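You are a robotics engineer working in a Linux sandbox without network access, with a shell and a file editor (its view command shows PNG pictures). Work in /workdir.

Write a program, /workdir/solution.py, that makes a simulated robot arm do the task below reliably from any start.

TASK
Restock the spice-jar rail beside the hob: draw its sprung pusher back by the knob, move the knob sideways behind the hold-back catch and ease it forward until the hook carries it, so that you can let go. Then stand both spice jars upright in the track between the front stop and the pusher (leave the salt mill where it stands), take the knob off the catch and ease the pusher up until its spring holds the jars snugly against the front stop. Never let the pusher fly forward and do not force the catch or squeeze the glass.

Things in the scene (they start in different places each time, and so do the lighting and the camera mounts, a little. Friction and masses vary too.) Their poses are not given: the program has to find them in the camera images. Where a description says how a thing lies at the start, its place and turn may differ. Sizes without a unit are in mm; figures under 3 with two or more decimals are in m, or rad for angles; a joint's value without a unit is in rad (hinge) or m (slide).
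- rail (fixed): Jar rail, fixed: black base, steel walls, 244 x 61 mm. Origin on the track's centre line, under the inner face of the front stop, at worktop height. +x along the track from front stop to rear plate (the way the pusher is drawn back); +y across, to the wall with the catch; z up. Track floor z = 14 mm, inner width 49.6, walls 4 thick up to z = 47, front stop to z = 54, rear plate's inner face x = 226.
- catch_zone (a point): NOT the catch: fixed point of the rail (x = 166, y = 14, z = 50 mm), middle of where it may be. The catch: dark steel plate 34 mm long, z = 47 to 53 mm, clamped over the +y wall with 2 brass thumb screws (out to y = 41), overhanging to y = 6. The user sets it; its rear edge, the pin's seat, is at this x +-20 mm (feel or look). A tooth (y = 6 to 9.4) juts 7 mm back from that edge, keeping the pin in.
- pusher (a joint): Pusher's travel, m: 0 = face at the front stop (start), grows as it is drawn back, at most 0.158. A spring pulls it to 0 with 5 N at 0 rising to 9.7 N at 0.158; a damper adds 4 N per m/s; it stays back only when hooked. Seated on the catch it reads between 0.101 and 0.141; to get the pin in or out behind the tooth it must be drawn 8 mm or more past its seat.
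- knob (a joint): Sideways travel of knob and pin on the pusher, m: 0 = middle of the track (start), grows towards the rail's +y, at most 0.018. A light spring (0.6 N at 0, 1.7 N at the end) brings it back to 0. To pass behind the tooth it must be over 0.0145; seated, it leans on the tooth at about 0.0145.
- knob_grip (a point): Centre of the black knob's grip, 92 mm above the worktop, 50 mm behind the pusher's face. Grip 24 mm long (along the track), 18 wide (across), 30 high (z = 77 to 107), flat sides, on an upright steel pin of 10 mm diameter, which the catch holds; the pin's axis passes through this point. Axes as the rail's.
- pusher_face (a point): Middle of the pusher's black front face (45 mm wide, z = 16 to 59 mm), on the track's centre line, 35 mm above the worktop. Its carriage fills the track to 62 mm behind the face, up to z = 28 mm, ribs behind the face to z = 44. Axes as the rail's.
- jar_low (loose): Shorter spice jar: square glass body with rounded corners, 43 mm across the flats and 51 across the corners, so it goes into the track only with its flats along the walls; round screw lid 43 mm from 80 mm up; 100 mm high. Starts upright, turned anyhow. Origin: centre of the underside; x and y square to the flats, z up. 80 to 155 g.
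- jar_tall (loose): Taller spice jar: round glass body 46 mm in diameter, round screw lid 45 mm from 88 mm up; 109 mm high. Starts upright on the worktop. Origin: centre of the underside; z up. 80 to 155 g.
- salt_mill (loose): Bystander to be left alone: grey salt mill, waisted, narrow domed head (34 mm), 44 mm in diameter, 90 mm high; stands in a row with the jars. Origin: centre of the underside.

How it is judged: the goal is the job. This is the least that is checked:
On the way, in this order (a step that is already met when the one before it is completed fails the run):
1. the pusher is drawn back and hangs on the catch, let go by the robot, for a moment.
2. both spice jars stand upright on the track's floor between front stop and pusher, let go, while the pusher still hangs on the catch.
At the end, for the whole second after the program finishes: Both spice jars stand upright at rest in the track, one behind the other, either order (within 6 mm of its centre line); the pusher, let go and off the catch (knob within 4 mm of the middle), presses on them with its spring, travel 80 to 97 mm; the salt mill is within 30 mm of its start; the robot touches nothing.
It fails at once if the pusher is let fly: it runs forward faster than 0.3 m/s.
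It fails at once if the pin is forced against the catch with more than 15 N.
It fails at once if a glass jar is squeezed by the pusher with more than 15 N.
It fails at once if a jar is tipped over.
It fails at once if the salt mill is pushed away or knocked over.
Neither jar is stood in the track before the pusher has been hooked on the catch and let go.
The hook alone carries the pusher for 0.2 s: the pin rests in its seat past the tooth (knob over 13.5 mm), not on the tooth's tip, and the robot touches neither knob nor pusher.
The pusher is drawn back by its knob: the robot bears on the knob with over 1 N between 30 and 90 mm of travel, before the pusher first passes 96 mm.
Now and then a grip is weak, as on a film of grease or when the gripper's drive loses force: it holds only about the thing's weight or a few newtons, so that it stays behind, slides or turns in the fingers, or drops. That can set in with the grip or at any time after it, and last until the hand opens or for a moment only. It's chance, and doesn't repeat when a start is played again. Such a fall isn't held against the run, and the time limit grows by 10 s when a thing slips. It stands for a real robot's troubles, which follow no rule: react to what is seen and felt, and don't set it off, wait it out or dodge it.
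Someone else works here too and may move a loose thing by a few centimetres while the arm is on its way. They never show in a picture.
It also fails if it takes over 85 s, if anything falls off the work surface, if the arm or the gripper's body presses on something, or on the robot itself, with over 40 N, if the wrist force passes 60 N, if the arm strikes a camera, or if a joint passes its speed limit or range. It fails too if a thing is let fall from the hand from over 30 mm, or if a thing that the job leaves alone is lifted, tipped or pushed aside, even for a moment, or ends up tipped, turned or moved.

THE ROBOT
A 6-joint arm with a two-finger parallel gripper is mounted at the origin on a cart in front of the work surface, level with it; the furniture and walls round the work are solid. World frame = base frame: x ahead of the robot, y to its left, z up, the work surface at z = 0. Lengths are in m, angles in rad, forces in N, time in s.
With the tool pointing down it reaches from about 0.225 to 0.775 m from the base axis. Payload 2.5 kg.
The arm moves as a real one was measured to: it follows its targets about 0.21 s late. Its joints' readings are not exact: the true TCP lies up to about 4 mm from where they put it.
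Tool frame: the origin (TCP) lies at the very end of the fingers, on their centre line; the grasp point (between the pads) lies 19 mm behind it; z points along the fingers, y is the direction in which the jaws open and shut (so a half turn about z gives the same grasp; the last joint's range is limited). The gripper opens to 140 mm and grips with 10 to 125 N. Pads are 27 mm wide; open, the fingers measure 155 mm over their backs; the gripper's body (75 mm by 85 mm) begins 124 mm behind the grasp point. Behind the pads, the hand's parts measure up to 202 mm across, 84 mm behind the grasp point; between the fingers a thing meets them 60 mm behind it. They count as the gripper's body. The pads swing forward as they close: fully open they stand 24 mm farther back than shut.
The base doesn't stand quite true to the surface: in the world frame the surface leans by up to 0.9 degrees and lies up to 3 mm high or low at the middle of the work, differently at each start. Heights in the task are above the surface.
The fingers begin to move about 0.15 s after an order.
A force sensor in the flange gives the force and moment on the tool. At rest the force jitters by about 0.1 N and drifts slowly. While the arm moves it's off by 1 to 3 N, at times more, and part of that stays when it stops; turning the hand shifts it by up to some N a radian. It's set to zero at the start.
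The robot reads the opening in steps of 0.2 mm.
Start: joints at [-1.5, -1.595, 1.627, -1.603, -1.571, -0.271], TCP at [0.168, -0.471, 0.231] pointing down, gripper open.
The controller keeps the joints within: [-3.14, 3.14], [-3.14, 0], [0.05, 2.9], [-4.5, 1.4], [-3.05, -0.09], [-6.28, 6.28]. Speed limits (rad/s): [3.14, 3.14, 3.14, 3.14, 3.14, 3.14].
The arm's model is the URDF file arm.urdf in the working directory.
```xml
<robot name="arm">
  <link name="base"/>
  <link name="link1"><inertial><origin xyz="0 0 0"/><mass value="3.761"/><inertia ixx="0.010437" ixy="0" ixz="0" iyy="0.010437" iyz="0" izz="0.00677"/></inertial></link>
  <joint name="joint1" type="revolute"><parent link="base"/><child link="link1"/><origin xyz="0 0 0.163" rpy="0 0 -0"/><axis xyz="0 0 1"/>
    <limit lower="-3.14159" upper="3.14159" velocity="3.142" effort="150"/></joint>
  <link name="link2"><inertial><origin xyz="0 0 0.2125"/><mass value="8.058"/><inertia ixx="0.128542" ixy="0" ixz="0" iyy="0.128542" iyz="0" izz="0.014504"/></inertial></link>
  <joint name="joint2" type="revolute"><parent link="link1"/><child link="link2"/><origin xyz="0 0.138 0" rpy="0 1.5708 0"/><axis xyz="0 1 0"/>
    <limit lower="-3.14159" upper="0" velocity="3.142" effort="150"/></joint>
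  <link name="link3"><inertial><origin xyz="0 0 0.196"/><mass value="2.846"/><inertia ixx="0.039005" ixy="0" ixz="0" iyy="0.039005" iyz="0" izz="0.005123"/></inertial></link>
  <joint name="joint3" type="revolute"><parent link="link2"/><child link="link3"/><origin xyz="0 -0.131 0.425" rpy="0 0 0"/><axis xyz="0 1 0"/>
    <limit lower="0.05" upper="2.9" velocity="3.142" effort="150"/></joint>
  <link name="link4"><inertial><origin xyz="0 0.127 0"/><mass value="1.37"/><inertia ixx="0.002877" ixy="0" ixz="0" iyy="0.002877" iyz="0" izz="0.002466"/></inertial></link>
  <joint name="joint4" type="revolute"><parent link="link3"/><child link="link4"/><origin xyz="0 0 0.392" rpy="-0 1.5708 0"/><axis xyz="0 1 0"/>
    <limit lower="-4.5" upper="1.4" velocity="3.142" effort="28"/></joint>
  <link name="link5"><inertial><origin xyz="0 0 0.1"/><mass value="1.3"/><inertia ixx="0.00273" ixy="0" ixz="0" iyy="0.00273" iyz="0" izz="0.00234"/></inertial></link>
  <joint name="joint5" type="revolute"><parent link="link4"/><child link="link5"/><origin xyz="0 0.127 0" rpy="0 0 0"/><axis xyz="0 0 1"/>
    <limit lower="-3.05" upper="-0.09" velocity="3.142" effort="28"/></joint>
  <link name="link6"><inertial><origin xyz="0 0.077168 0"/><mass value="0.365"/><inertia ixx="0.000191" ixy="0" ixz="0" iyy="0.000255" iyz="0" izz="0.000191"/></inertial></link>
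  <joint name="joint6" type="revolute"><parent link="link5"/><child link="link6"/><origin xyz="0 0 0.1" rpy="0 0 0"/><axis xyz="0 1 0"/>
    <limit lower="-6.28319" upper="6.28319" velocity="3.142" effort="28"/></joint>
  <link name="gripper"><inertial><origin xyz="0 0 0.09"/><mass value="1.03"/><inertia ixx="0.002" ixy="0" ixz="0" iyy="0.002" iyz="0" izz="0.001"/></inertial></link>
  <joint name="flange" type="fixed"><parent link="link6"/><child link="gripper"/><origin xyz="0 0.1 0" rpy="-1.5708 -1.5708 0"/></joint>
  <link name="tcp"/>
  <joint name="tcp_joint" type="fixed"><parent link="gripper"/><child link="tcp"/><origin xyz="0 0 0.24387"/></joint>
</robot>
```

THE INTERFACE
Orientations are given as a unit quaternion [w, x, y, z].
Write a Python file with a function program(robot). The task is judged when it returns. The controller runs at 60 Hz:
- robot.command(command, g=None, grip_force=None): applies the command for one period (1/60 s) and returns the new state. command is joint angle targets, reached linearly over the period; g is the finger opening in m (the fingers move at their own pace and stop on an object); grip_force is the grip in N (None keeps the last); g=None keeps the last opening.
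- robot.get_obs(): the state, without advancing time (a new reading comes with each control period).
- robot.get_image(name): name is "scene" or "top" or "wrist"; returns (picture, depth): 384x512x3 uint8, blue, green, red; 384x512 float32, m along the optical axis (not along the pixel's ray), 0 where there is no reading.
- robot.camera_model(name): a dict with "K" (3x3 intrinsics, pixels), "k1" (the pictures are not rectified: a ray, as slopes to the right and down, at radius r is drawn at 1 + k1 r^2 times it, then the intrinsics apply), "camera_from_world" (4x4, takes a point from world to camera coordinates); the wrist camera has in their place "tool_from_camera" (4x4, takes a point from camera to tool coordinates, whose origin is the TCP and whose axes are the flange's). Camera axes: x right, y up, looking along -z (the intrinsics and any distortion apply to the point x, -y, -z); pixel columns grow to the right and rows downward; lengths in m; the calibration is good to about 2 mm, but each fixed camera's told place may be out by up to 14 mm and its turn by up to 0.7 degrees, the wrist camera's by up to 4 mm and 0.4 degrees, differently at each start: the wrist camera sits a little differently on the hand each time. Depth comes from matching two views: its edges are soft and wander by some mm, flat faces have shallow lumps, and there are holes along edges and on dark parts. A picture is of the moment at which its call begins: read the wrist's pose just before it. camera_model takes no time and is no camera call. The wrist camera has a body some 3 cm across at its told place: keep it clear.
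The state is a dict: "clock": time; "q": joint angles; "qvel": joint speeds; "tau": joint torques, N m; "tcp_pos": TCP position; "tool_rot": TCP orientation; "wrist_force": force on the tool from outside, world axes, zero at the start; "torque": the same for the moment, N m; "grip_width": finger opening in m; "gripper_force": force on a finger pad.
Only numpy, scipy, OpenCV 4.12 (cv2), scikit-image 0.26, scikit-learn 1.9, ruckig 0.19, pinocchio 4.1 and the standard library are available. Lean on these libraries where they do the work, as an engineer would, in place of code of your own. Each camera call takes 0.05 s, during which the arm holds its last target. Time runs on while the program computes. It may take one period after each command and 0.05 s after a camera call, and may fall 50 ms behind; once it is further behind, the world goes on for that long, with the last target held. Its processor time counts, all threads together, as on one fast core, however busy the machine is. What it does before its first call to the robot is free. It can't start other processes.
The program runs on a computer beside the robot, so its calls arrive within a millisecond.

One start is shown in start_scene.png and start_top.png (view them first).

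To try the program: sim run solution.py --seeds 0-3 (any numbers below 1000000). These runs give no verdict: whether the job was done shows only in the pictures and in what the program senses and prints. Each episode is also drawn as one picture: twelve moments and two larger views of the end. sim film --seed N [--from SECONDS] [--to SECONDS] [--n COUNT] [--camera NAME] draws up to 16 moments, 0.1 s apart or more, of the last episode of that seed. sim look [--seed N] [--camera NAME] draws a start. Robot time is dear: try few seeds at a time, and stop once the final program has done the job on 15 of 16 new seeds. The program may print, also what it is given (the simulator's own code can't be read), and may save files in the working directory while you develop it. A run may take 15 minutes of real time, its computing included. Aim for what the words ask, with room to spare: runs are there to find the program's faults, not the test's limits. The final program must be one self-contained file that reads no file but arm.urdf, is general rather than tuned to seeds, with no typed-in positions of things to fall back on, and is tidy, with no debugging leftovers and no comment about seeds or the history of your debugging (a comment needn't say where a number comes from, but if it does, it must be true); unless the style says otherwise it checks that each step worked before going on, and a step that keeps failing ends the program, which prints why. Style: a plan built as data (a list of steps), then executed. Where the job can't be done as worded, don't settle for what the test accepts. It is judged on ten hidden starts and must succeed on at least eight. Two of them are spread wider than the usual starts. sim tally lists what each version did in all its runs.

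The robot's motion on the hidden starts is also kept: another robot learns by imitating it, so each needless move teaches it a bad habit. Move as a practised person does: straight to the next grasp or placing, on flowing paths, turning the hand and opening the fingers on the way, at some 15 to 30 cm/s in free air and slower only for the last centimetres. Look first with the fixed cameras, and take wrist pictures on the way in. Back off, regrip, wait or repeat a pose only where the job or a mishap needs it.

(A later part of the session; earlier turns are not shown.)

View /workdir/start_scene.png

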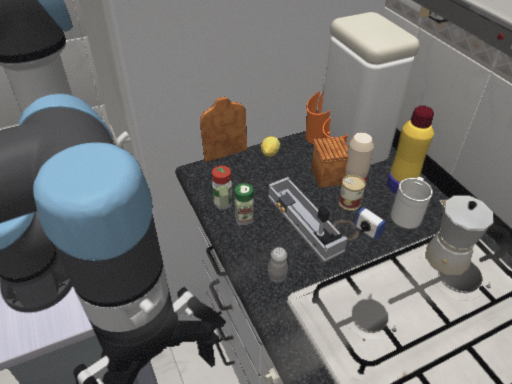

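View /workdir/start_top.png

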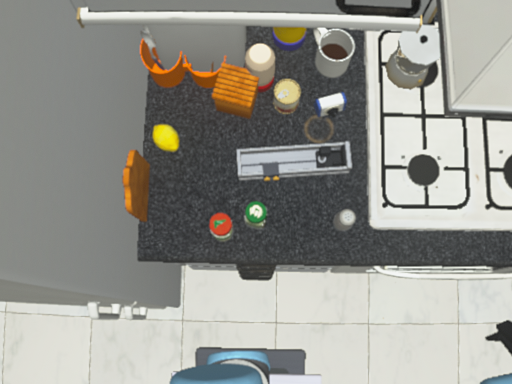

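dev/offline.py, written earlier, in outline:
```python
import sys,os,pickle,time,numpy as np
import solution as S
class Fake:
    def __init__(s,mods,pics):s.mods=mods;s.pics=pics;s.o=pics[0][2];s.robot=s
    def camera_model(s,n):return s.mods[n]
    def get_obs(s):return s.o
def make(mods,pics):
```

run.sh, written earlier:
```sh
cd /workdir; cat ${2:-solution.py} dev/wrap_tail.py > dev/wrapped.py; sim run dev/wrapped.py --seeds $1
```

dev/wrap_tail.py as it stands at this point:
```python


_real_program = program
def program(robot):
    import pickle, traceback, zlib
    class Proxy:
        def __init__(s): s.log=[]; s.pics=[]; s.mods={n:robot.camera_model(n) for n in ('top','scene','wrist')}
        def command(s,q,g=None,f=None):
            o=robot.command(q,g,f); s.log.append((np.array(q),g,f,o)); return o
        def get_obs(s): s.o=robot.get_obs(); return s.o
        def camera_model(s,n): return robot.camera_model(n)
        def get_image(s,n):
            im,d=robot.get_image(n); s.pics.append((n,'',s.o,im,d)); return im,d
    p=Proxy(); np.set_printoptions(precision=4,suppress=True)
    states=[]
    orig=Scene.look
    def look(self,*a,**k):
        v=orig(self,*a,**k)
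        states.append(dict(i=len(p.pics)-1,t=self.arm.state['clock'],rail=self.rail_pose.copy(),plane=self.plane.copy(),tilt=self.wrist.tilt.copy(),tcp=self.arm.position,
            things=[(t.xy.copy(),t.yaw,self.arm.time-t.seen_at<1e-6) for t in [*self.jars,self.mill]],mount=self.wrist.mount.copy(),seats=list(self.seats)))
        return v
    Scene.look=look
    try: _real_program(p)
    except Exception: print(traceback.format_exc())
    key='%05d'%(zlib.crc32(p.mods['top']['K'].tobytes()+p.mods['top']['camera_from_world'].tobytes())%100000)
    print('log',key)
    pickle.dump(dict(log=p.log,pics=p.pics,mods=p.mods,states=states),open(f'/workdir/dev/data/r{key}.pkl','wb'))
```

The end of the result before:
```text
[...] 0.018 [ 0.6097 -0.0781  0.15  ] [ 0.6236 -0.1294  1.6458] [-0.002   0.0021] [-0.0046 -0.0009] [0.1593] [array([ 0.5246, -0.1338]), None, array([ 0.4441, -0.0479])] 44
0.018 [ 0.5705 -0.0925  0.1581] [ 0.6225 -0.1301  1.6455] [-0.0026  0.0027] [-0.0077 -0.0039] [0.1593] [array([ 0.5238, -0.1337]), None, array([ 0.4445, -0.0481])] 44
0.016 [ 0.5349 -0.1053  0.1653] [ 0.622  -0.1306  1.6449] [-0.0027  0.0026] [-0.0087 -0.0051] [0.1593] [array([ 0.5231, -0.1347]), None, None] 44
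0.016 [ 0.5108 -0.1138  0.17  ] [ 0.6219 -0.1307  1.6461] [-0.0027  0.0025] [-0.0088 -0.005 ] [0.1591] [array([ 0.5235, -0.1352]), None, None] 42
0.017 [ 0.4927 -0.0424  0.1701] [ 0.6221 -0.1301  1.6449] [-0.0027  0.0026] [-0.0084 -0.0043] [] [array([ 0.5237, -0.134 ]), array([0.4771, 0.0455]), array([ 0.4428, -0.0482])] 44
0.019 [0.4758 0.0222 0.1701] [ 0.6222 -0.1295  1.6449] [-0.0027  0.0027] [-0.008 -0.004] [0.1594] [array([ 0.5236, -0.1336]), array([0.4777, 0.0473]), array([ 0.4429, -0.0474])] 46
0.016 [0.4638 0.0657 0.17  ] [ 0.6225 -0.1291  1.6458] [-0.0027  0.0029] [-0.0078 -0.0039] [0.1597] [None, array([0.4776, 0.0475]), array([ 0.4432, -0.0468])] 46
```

```bash
cd /workdir; bash dev/run.sh 0-1
```

```text
seed 0: ran (30.68 s)
  peaks (forces smoothed over 0.04 s; joint_speed as a share of its limit): {'wrist_N': 13.41, 'joint_speed': 0.53}
  printed:
    match 0.6480689
    0.08 grip the knob
    3.58 draw the pusher back
    5.55 hook it on the catch
    hook 9.81439161506128 [0.1833 0.0161] 0.18459403527371424 [np.float64(0.17959403527371423), np.float64(0.17973358845725904), np.float64(0.17959270144072995)]
    7.78 pick the short jar
    pick the short jar: the short jar is not in view
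    9.03 pick the short jar
    pick short jar 0.042140000000000004 [ 0.4828 -0.1407] 1.1868238913561442 -0.38397243543875237
    10.5 carry the short jar
    hold 10.92 (array([ 0.0009,  0.    , -0.0482]), np.float64(0.00026631047799706534)) 0.042140000000000004 24.69160076463595
    hold 11.28 (array([ 0.001 ,  0.    , -0.0482]), np.float64(0.0006108824376637696)) 0.042140000000000004 24.68643571366556
    hold 11.65 (array([ 0.001 ,  0.    , -0.0482]), np.float64(0.0015070791709984454)) 0.042140000000000004 24.676905549131334
    hold 12.02 (array([ 0.0009,  0.    , -0.0482]), np.float64(0.0026391198372636886)) 0.042140000000000004 24.677058019442484
    hold 12.85 (array([ 0.0009,  0.    , -0.0481]), np.float64(0.0011136510723929074)) 0.042140000000000004 24.686909144511446
    12.85 stand the short jar in the track
    insert 0.014340403722584653
    14.77 pick the tall jar
    pick tall jar 0.044204 [0.5699 0.0855] None -1.7662454864280888
    17.52 carry the tall jar
    hold 17.93 (array([ 0.0009,  0.    , -0.0566]), np.float64(0.008205559142862352)) 0.044204 25.070666904794052
    hold 18.32 (array([ 0.0007,  0.    , -0.0566]), np.float64(0.002927048046160739)) 0.044204 25.077156530460343
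    hold 18.7 (array([ 0.0008,  0.    , -0.0566]), np.float64(0.004379965760097272)) 0.044204 25.078439726494253
    hold 19.62 (array([ 0.001 ,  0.    , -0.0566]), np.float64(0.0045822725721065775)) 0.044204 25.081126363947988
    19.62 stand the tall jar in the track
    insert 0.013903280993439154
    21.57 grip the knob again
    24.42 take it off the catch
    26.35 ease the pusher up to the jars
    ease 9.96630307171605 [ 0.1365 -0.001 ] 0.139
    28.4 withdraw
    log 10351
seed 1: ran (29.39 s, 0.07 s of it while the program computed)
  peaks (forces smoothed over 0.04 s; joint_speed as a share of its limit): {'wrist_N': 13.78, 'joint_speed': 0.5}
  printed:
    match 0.67633235
    0.08 grip the knob
    3.77 draw the pusher back
    5.53 hook it on the catch
    hook 8.606834081883122 [0.1633 0.016 ] 0.1647052074799052 [np.float64(0.1597052074799052), np.float64(0.15969765632601654), np.float64(0.15970729733337435)]
    7.75 pick the short jar
    pick short jar 0.042140000000000004 [ 0.5227 -0.1341] 0.7330382858376184 -0.837758040957278
    10.3 carry the short jar
    hold 10.72 (array([ 0.0011,  0.    , -0.0479]), np.float64(0.003987890143721581)) 0.042140000000000004 24.68920112180058
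    hold 11.08 (array([ 0.0009,  0.    , -0.0479]), np.float64(-0.0004566037033990426)) 0.042140000000000004 24.69952038140036
    hold 12.07 (array([ 0.001 ,  0.    , -0.0478]), np.float64(-0.00041553052834949995)) 0.042140000000000004 24.72847308323253
    12.07 stand the short jar in the track
    insert 0.014168654804427118
    14.0 pick the tall jar
    pick the tall jar: the tall jar is not in view
    15.27 pick the tall jar
    pick tall jar 0.044204 [0.4779 0.0475] None -1.496417042971433
    16.72 carry the tall jar
    hold 17.13 (array([ 0.001 ,  0.    , -0.0564]), np.float64(-0.000603316508615955)) 0.044204 24.75263925710351
    hold 17.52 (array([ 0.0012,  0.    , -0.0565]), np.float64(-0.0013707424713533761)) 0.044204 24.75305054148521
    hold 17.9 (array([ 0.0013,  0.    , -0.0564]), np.float64(-0.00025274243764537147)) 0.044204 24.76143781071187
    hold 18.8 (array([ 0.0014,  0.    , -0.0564]), np.float64(0.0020017329228098767)) 0.044204 24.76825695788648
    18.8 stand the tall jar in the track
    insert 0.01362881844308083
    20.78 grip the knob again
    23.62 take it off the catch
    25.55 ease the pusher up to the jars
    ease 9.09092957469372 [ 0.1374 -0.0006] 0.139
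    27.03 withdraw
    log 02718
seed 0 drawn, picture: /workdir/pics/film_10_0.png
seed 1 drawn, picture: /workdir/pics/film_10_1.png
2 run
```

View /workdir/pics/film_10_0.png

```bash
cd /workdir; cat > dev/plot.py <<'E'
import sys,pickle,numpy as np,cv2
def plot(key,t0=0,t1=99,out='/workdir/dev/a.png'):
    d=pickle.load(open(f'/workdir/dev/data/r{key}.pkl','rb'))
    L=[l for l in d['log'] if t0<=l[3]['clock']<=t1];t=np.array([l[3]['clock'] for l in L])
    r=d['states'][4]['rail'];c,s=np.cos(r[2]),np.sin(r[2]);R=np.array([[c,s,0],[-s,c,0],[0,0,1]])
    P=np.array([l[3]['tcp_pos'] for l in L]);pl=d['states'][4]['plane'];V=np.linalg.norm(np.gradient(P,t,axis=0),axis=1)
    P=np.c_[((P-np.r_[r[:2],0])@R.T)[:,:2],P[:,2]-P[:,:2]@pl[:2]-pl[2]]
    F=np.array([l[3]['wrist_force'] for l in L])@R.T
    rows=[('pos xyz mm',P*1e3),('speed',V[:,None]*1e3),('force xyz',F),('width, gripforce',np.array([[l[3]['grip_width']*1e3,l[3]['gripper_force']] for l in L]))]
    W,H=1900,300;img=np.full((H*len(rows),W,3),255,np.uint8)
    X=lambda u:(60+(u-t[0])/(t[-1]-t[0])*(W-70))
    for k,(n,Y) in enumerate(rows):
        lo,hi=Y.min(),Y.max()
        if k==0:lo=max(lo,-160)
        f=lambda y:k*H+H-15-(np.clip(y,lo,hi)-lo)/(hi-lo+1e-9)*(H-30)
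        st=10**np.floor(np.log10((hi-lo)/3+1e-9));st*=1 if (hi-lo)/st<12 else 2 if (hi-lo)/st<22 else 5
        for y in np.arange(np.ceil(lo/st)*st,hi,st):cv2.line(img,(60,int(f(y))),(W,int(f(y))),(220,)*3);cv2.putText(img,f'{y:g}',(5,int(f(y))+4),0,.45,0)
        for u in np.arange(np.ceil(t[0]),t[-1],1):cv2.line(img,(int(X(u)),k*H),(int(X(u)),k*H+H),(220,)*3);cv2.putText(img,f'{u:g}',(int(X(u)),k*H+H-2),0,.45,0)
        for j in range(Y.shape[1]):cv2.polylines(img,[np.c_[X(t),f(Y[:,j])].astype(np.int32)],False,[(0,0,255),(0,160,0),(255,0,0)][j],1,cv2.LINE_AA)
        cv2.putText(img,n,(70,k*H+15),0,.5,0)
    for p in d['pics']:
        if t[0]<=p[2]['clock']<=t[-1]:cv2.circle(img,(int(X(p[2]['clock'])),H+5),3,0,-1)
    cv2.imwrite(out,img)
if __name__=='__main__':plot(sys.argv[1],*map(float,sys.argv[2:4]),*sys.argv[4:])
E
python3 dev/plot.py 10351 0 15 dev/a.png;python3 dev/plot.py 10351 14 30 dev/b.png
```

View /workdir/dev/a.png

View /workdir/dev/b.png

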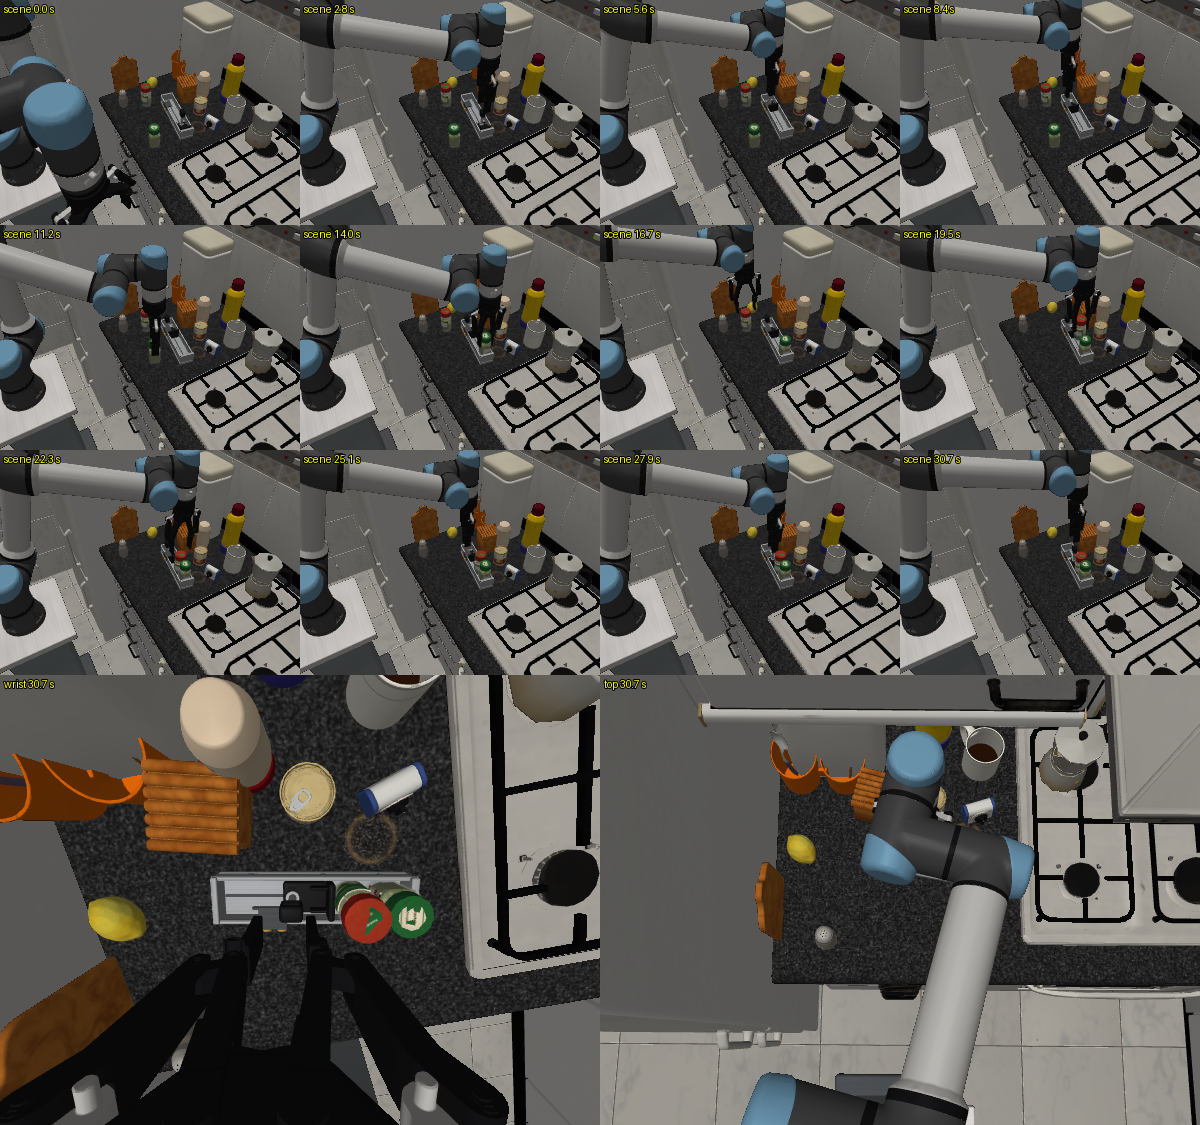

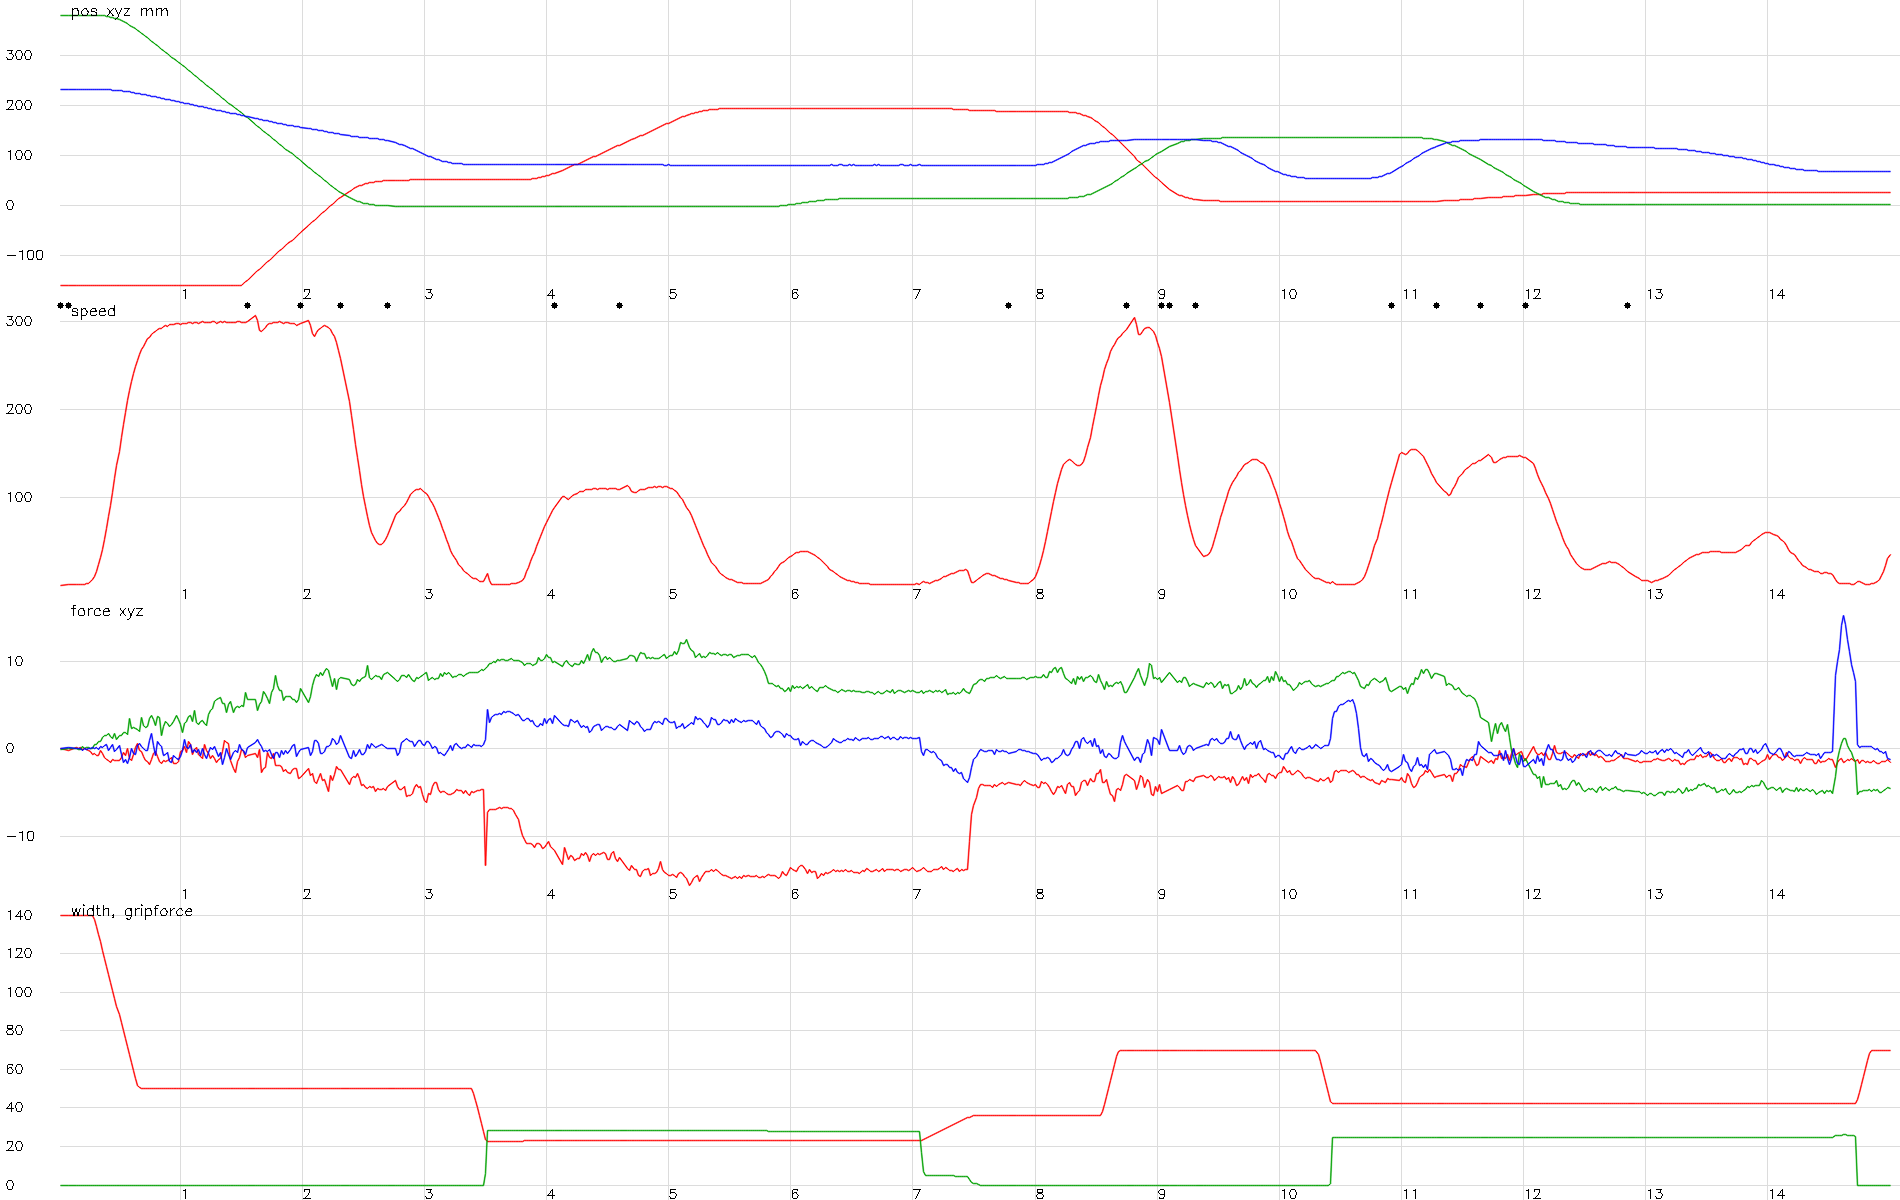

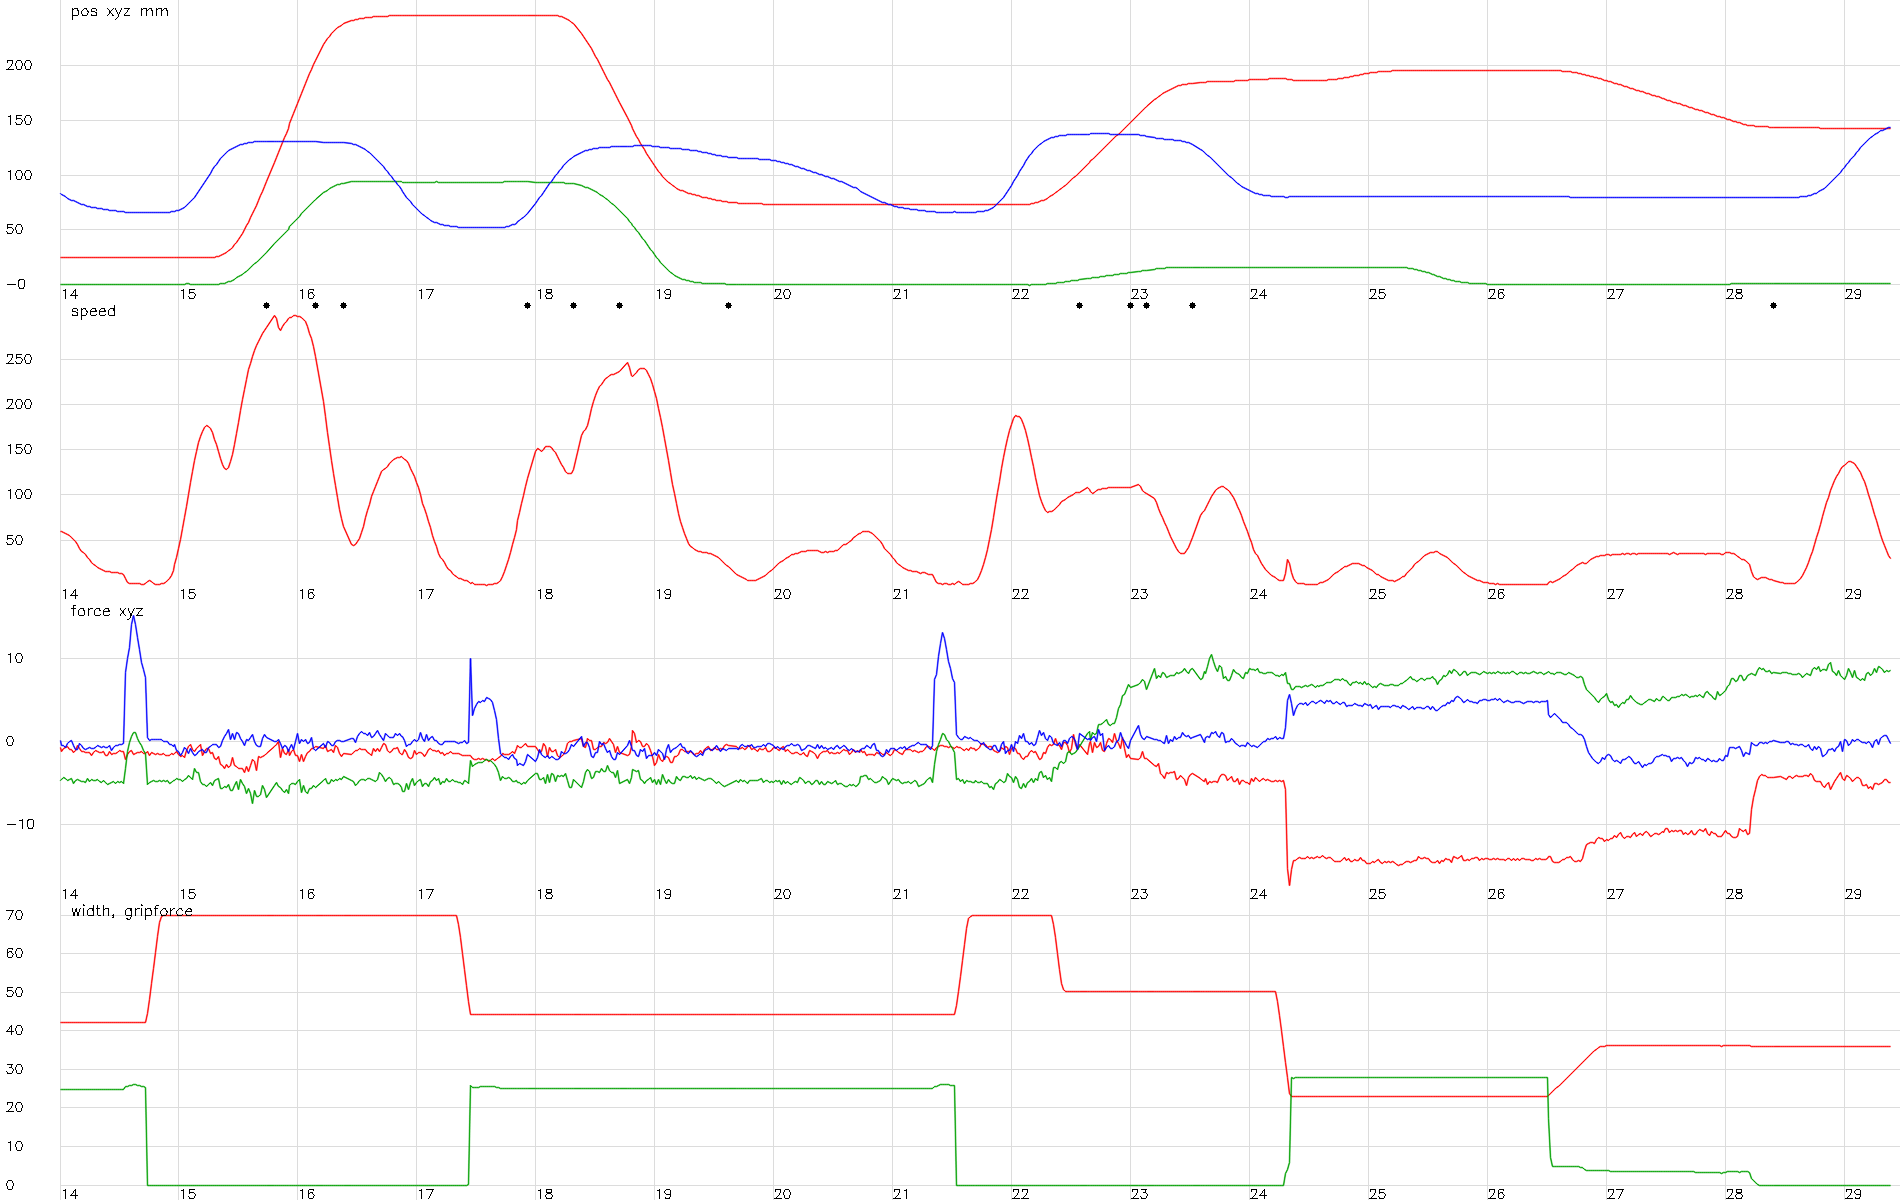

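```bash
cd /workdir; cat > dev/t2.py <<'E'
from offline import *
import cv2
for key in ('10351','02718'):
    d=pickle.load(open(f'dev/data/r{key}.pkl','rb'));arm,left=make(d['mods'],d['pics']);sc=S.Scene(arm);ims=[]
    t=np.array([l[3]['clock'] for l in d['log']])
    while left:
        v=sc.look();c=arm.state['clock'];k=sc.find_knob(v)
        cmd=arm.tool(d['log'][np.searchsorted(t,c)][0])[:2,3]
        print(round(c,2),'hand',sc.to_rail(arm.position[:2]),'cmd',sc.to_rail(cmd),'knob',k,'rail',sc.rail_pose,sc.wrist.tilt)
        if key=='10351':ims.append(cv2.resize(v.picture[110:330,130:370],None,fx=1.35,fy=1.35))
    if ims:
        ims+=[ims[0]*0]*(-len(ims)%6);cv2.imwrite('dev/a.png',np.vstack([np.hstack(ims[i:i+6]) for i in range(0,len(ims),6)]))
    for a,b in((5.3,7.3),(25,26.4)):
        for l in d['log'][np.searchsorted(t,a):np.searchsorted(t,b):15]:print('   ',round(l[3]['clock'],2),sc.to_rail(l[3]['tcp_pos'][:2]),sc.to_rail(arm.tool(l[0])[:2,3]),l[3]['grip_width'])
E
python3 dev/t2.py
```

View /workdir/dev/a.png

```text
match 0.6480689
1.55 hand [-0.1592  0.1672] cmd [-0.1071  0.1265] knob None rail [ 0.6142 -0.1743  1.3265] [-0.0006  0.0002]
1.98 hand [-0.0551  0.0885] cmd [-0.0058  0.0453] knob None rail [ 0.6132 -0.1751  1.3749] [-0.0011 -0.0004]
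2.32 hand [0.016  0.0245] cmd [ 0.0492 -0.0023] knob None rail [ 0.6134 -0.1751  1.3746] [-0.0017 -0.001 ]
2.7 hand [ 0.049  -0.0018] cmd [ 0.0506 -0.0028] knob [ 0.0511 -0.0009] rail [ 0.6136 -0.1749  1.3741] [-0.0021 -0.0011]
4.07 hand [ 0.0638 -0.0031] cmd [ 0.0869 -0.003 ] knob [ 0.0638 -0.0006] rail [ 0.6138 -0.1748  1.3758] [-0.0023 -0.0014]
4.6 hand [ 0.1194 -0.0032] cmd [ 0.1451 -0.0031] knob [ 0.1194 -0.0008] rail [ 0.614  -0.1742  1.3757] [-0.0024 -0.0019]
7.78 hand [0.1866 0.0141] cmd [0.186  0.0141] knob [0.1833 0.0161] rail [ 0.6144 -0.174   1.3768] [-0.0022 -0.0023]
8.75 hand [0.1123 0.0619] cmd [0.0589 0.0992] knob None rail [ 0.6137 -0.1741  1.3752] [-0.0022 -0.0024]
9.03 hand [0.0451 0.1071] cmd [0.0097 0.1323] knob None rail [ 0.6129 -0.175   1.3751] [-0.0022 -0.0024]
9.1 hand [0.0321 0.116 ] cmd [0.008  0.1335] knob None rail [ 0.613  -0.175   1.3756] [-0.0022 -0.0024]
9.32 hand [0.0119 0.1306] cmd [0.0082 0.134 ] knob None rail [ 0.6129 -0.1751  1.3769] [-0.0022 -0.0024]
10.92 hand [0.008  0.1339] cmd [0.0079 0.1338] knob None rail [ 0.6125 -0.175   1.3751] [-0.0022 -0.0024]
11.28 hand [0.0082 0.1299] cmd [0.0109 0.1109] knob None rail [ 0.6129 -0.1748  1.3765] [-0.0022 -0.0024]
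11.65 hand [0.0132 0.0901] cmd [0.0175 0.0582] knob None rail [ 0.6135 -0.1749  1.375 ] [-0.0029 -0.0013]
12.02 hand [0.0204 0.038 ] cmd [0.0244 0.0087] knob None rail [ 0.6141 -0.1754  1.3742] [-0.0055  0.0005]
12.85 hand [0.0261 0.0002] cmd [0.0261 0.    ] knob None rail [ 0.6134 -0.176   1.3721] [-0.0065  0.0017]
15.73 hand [0.0954 0.0299] cmd [0.1545 0.0565] knob None rail [ 0.6139 -0.1762  1.376 ] [-0.0067  0.002 ]
16.15 hand [0.2065 0.0778] cmd [0.2444 0.0953] knob [0.1858 0.0171] rail [ 0.6136 -0.1761  1.3753] [-0.0066  0.0023]
16.38 hand [0.2398 0.0931] cmd [0.2465 0.0957] knob None rail [ 0.6137 -0.1762  1.3752] [-0.0065  0.0026]
17.93 hand [0.2479 0.0937] cmd [0.2479 0.0935] knob None rail [ 0.6133 -0.1761  1.3757] [-0.0063  0.0029]
18.32 hand [0.2397 0.0923] cmd [0.2041 0.0846] knob None rail [ 0.6136 -0.1762  1.3752] [-0.0062  0.0031]
18.7 hand [0.167  0.0682] cmd [0.121  0.0411] knob [0.1761 0.0169] rail [ 0.6137 -0.1752  1.374 ] [-0.0062  0.0031]
19.62 hand [0.077  0.0007] cmd [0.0753 0.0005] knob None rail [ 0.6135 -0.1763  1.3739] [-0.0063  0.0031]
22.57 hand [0.1039 0.0049] cmd [0.1271 0.0085] knob None rail [ 0.6143 -0.1762  1.3773] [-0.0064  0.003 ]
23.0 hand [0.149 0.012] cmd [0.1725 0.0155] knob None rail [ 0.6148 -0.1755  1.3771] [-0.0064  0.003 ]
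23.13 hand [0.1627 0.014 ] cmd [0.1822 0.017 ] knob [0.1796 0.016 ] rail [ 0.6148 -0.1751  1.3763] [-0.0064  0.0029]
23.52 hand [0.182  0.0169] cmd [0.1835 0.017 ] knob [0.1812 0.016 ] rail [ 0.6155 -0.1727  1.3772] [-0.0065  0.0029]
28.4 hand [0.1417 0.0016] cmd [0.1412 0.0016] knob [ 0.1365 -0.001 ] rail [ 0.6152 -0.1729  1.377 ] [-0.0065  0.0028]
    5.3 [ 0.1872 -0.0028] [ 0.1933 -0.0028] 0.022876
    5.55 [ 0.1913 -0.0028] [ 0.1933 -0.0028] 0.022876
    5.8 [ 0.1917 -0.0026] [0.1933 0.0007] 0.022876
    6.05 [0.1917 0.0032] [0.1933 0.0111] 0.022876
    6.3 [0.1918 0.0115] [0.1933 0.0145] 0.022876
    6.55 [0.1918 0.0138] [0.1933 0.0145] 0.022876
    6.8 [0.1918 0.0141] [0.1933 0.0145] 0.022876
    7.05 [0.1917 0.0141] [0.1929 0.0145] 0.022876
    25.0 [0.1913 0.0166] [0.1953 0.0176] 0.022876
    25.25 [0.1935 0.0166] [0.1953 0.0148] 0.022876
    25.5 [0.1937 0.0115] [0.1953 0.0048] 0.022876
    25.75 [0.1937 0.0035] [0.1953 0.0016] 0.022876
    26.0 [0.1937 0.0013] [0.1953 0.0016] 0.022876
    26.25 [0.1937 0.0011] [0.1953 0.0016] 0.022876
match 0.67633235
1.63 hand [-0.1309  0.2035] cmd [-0.0863  0.1547] knob None rail [ 0.6088 -0.107   1.6057] [0.0005 0.0005]
2.07 hand [-0.0178  0.1199] cmd [0.0252 0.0683] knob None rail [ 0.6221 -0.1304  1.6462] [ 0.0004 -0.0001]
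2.5 hand [0.0517 0.0234] cmd [ 0.0547 -0.0027] knob [ 0.0511 -0.0002] rail [ 0.6225 -0.1298  1.645 ] [ 0.0004 -0.0002]
2.88 hand [ 0.0522 -0.0027] cmd [ 0.052  -0.0038] knob [ 0.051 -0.   ] rail [ 0.6231 -0.1296  1.6476] [ 0.0004 -0.0002]
4.25 hand [ 0.0645 -0.0039] cmd [ 0.0877 -0.0038] knob [ 0.0648 -0.0003] rail [ 0.6232 -0.1293  1.6469] [ 0.0003 -0.0004]
4.78 hand [ 0.1202 -0.0038] cmd [ 0.1459 -0.0037] knob [ 0.1201 -0.0003] rail [ 0.6235 -0.1286  1.6461] [ 0.0005 -0.0008]
7.75 hand [0.1677 0.0128] cmd [0.167  0.0128] knob [0.1633 0.016 ] rail [ 0.6233 -0.1285  1.6464] [ 0.0008 -0.0009]
8.7 hand [0.0915 0.0506] cmd [0.0344 0.0811] knob None rail [ 0.6227 -0.1294  1.6456] [ 0.0003 -0.0004]
8.9 hand [0.0416 0.0763] cmd [0.0049 0.0965] knob None rail [ 0.6226 -0.1298  1.646 ] [-0.0005  0.0005]
9.12 hand [0.0109 0.0931] cmd [0.0037 0.0977] knob None rail [ 0.6226 -0.1304  1.6463] [-0.0013  0.0009]
10.72 hand [0.0042 0.0988] cmd [0.0041 0.0987] knob None rail [ 0.6219 -0.1307  1.6461] [-0.0017  0.001 ]
11.08 hand [0.0052 0.0927] cmd [0.0124 0.0627] knob None rail [ 0.6223 -0.1306  1.6466] [-0.0017  0.0011]
12.07 hand [ 0.0267 -0.0004] cmd [ 0.0266 -0.0006] knob None rail [ 0.6227 -0.1305  1.6429] [-0.002   0.0016]
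14.97 hand [0.0849 0.046 ] cmd [0.1351 0.0872] knob None rail [ 0.6228 -0.13    1.6457] [-0.0023  0.002 ]
15.27 hand [0.1521 0.1001] cmd [0.1855 0.1283] knob [0.1603 0.0176] rail [ 0.6224 -0.1297  1.6439] [-0.0025  0.0023]
15.33 hand [0.1641 0.1099] cmd [0.1868 0.1293] knob [0.1625 0.0175] rail [ 0.6224 -0.1293  1.6452] [-0.0026  0.0026]
15.55 hand [0.1831 0.126 ] cmd [0.1863 0.1294] knob [0.163  0.0173] rail [ 0.6223 -0.129   1.6454] [-0.0026  0.0027]
17.13 hand [0.1852 0.1301] cmd [0.1852 0.1299] knob [0.1681 0.0172] rail [ 0.6217 -0.1272  1.6458] [-0.0026  0.0028]
17.52 hand [0.1802 0.1234] cmd [0.1582 0.0955] knob [0.1651 0.0169] rail [ 0.6221 -0.1271  1.646 ] [-0.0026  0.0029]
17.9 hand [0.134  0.0635] cmd [0.1003 0.0209] knob None rail [ 0.6225 -0.1277  1.6451] [-0.0026  0.0029]
18.8 hand [ 0.0781 -0.0006] cmd [ 0.0765 -0.0007] knob None rail [ 0.6227 -0.1285  1.6441] [-0.0027  0.0029]
21.78 hand [0.1023 0.0041] cmd [0.1214 0.0075] knob None rail [ 0.6235 -0.1302  1.6465] [-0.0027  0.0029]
22.22 hand [0.1385 0.0107] cmd [0.1567 0.014 ] knob [0.1574 0.0163] rail [ 0.6237 -0.1296  1.6461] [-0.0027  0.0029]
22.35 hand [0.1469 0.0126] cmd [0.1622 0.0153] knob [0.1602 0.0159] rail [ 0.6234 -0.1271  1.646 ] [-0.0027  0.0028]
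22.73 hand [0.164  0.0153] cmd [0.1667 0.0158] knob [0.1613 0.016 ] rail [ 0.6237 -0.1269  1.6471] [-0.0027  0.0027]
27.03 hand [0.1429 0.0008] cmd [0.1423 0.0008] knob [ 0.1374 -0.0006] rail [ 0.6237 -0.1275  1.6473] [-0.0028  0.0026]
    5.3 [ 0.1684 -0.0041] [ 0.1746 -0.0042] 0.022876
    5.55 [ 0.1727 -0.0041] [ 0.1746 -0.0042] 0.022876
    5.8 [ 0.173  -0.0038] [ 0.1746 -0.0001] 0.022876
    6.05 [0.1731 0.0024] [0.1746 0.0103] 0.022876
    6.3 [0.1732 0.0104] [0.1746 0.0131] 0.022876
    6.55 [0.1732 0.0125] [0.1746 0.0131] 0.022876
    6.8 [0.1732 0.0127] [0.1746 0.0131] 0.022876
    7.05 [0.1732 0.0127] [0.1741 0.0131] 0.02322
    25.0 [0.175  0.0019] [0.1765 0.0008] 0.022876
    25.25 [0.175  0.0004] [0.1765 0.0008] 0.022876
    25.5 [0.175  0.0003] [0.1765 0.0008] 0.022876
    25.75 [0.1749 0.0003] [0.175  0.0008] 0.024252
    26.0 [0.1716 0.0005] [0.1671 0.0008] 0.031648
    26.25 [0.1641 0.0004] [0.1584 0.0008] 0.035948
```

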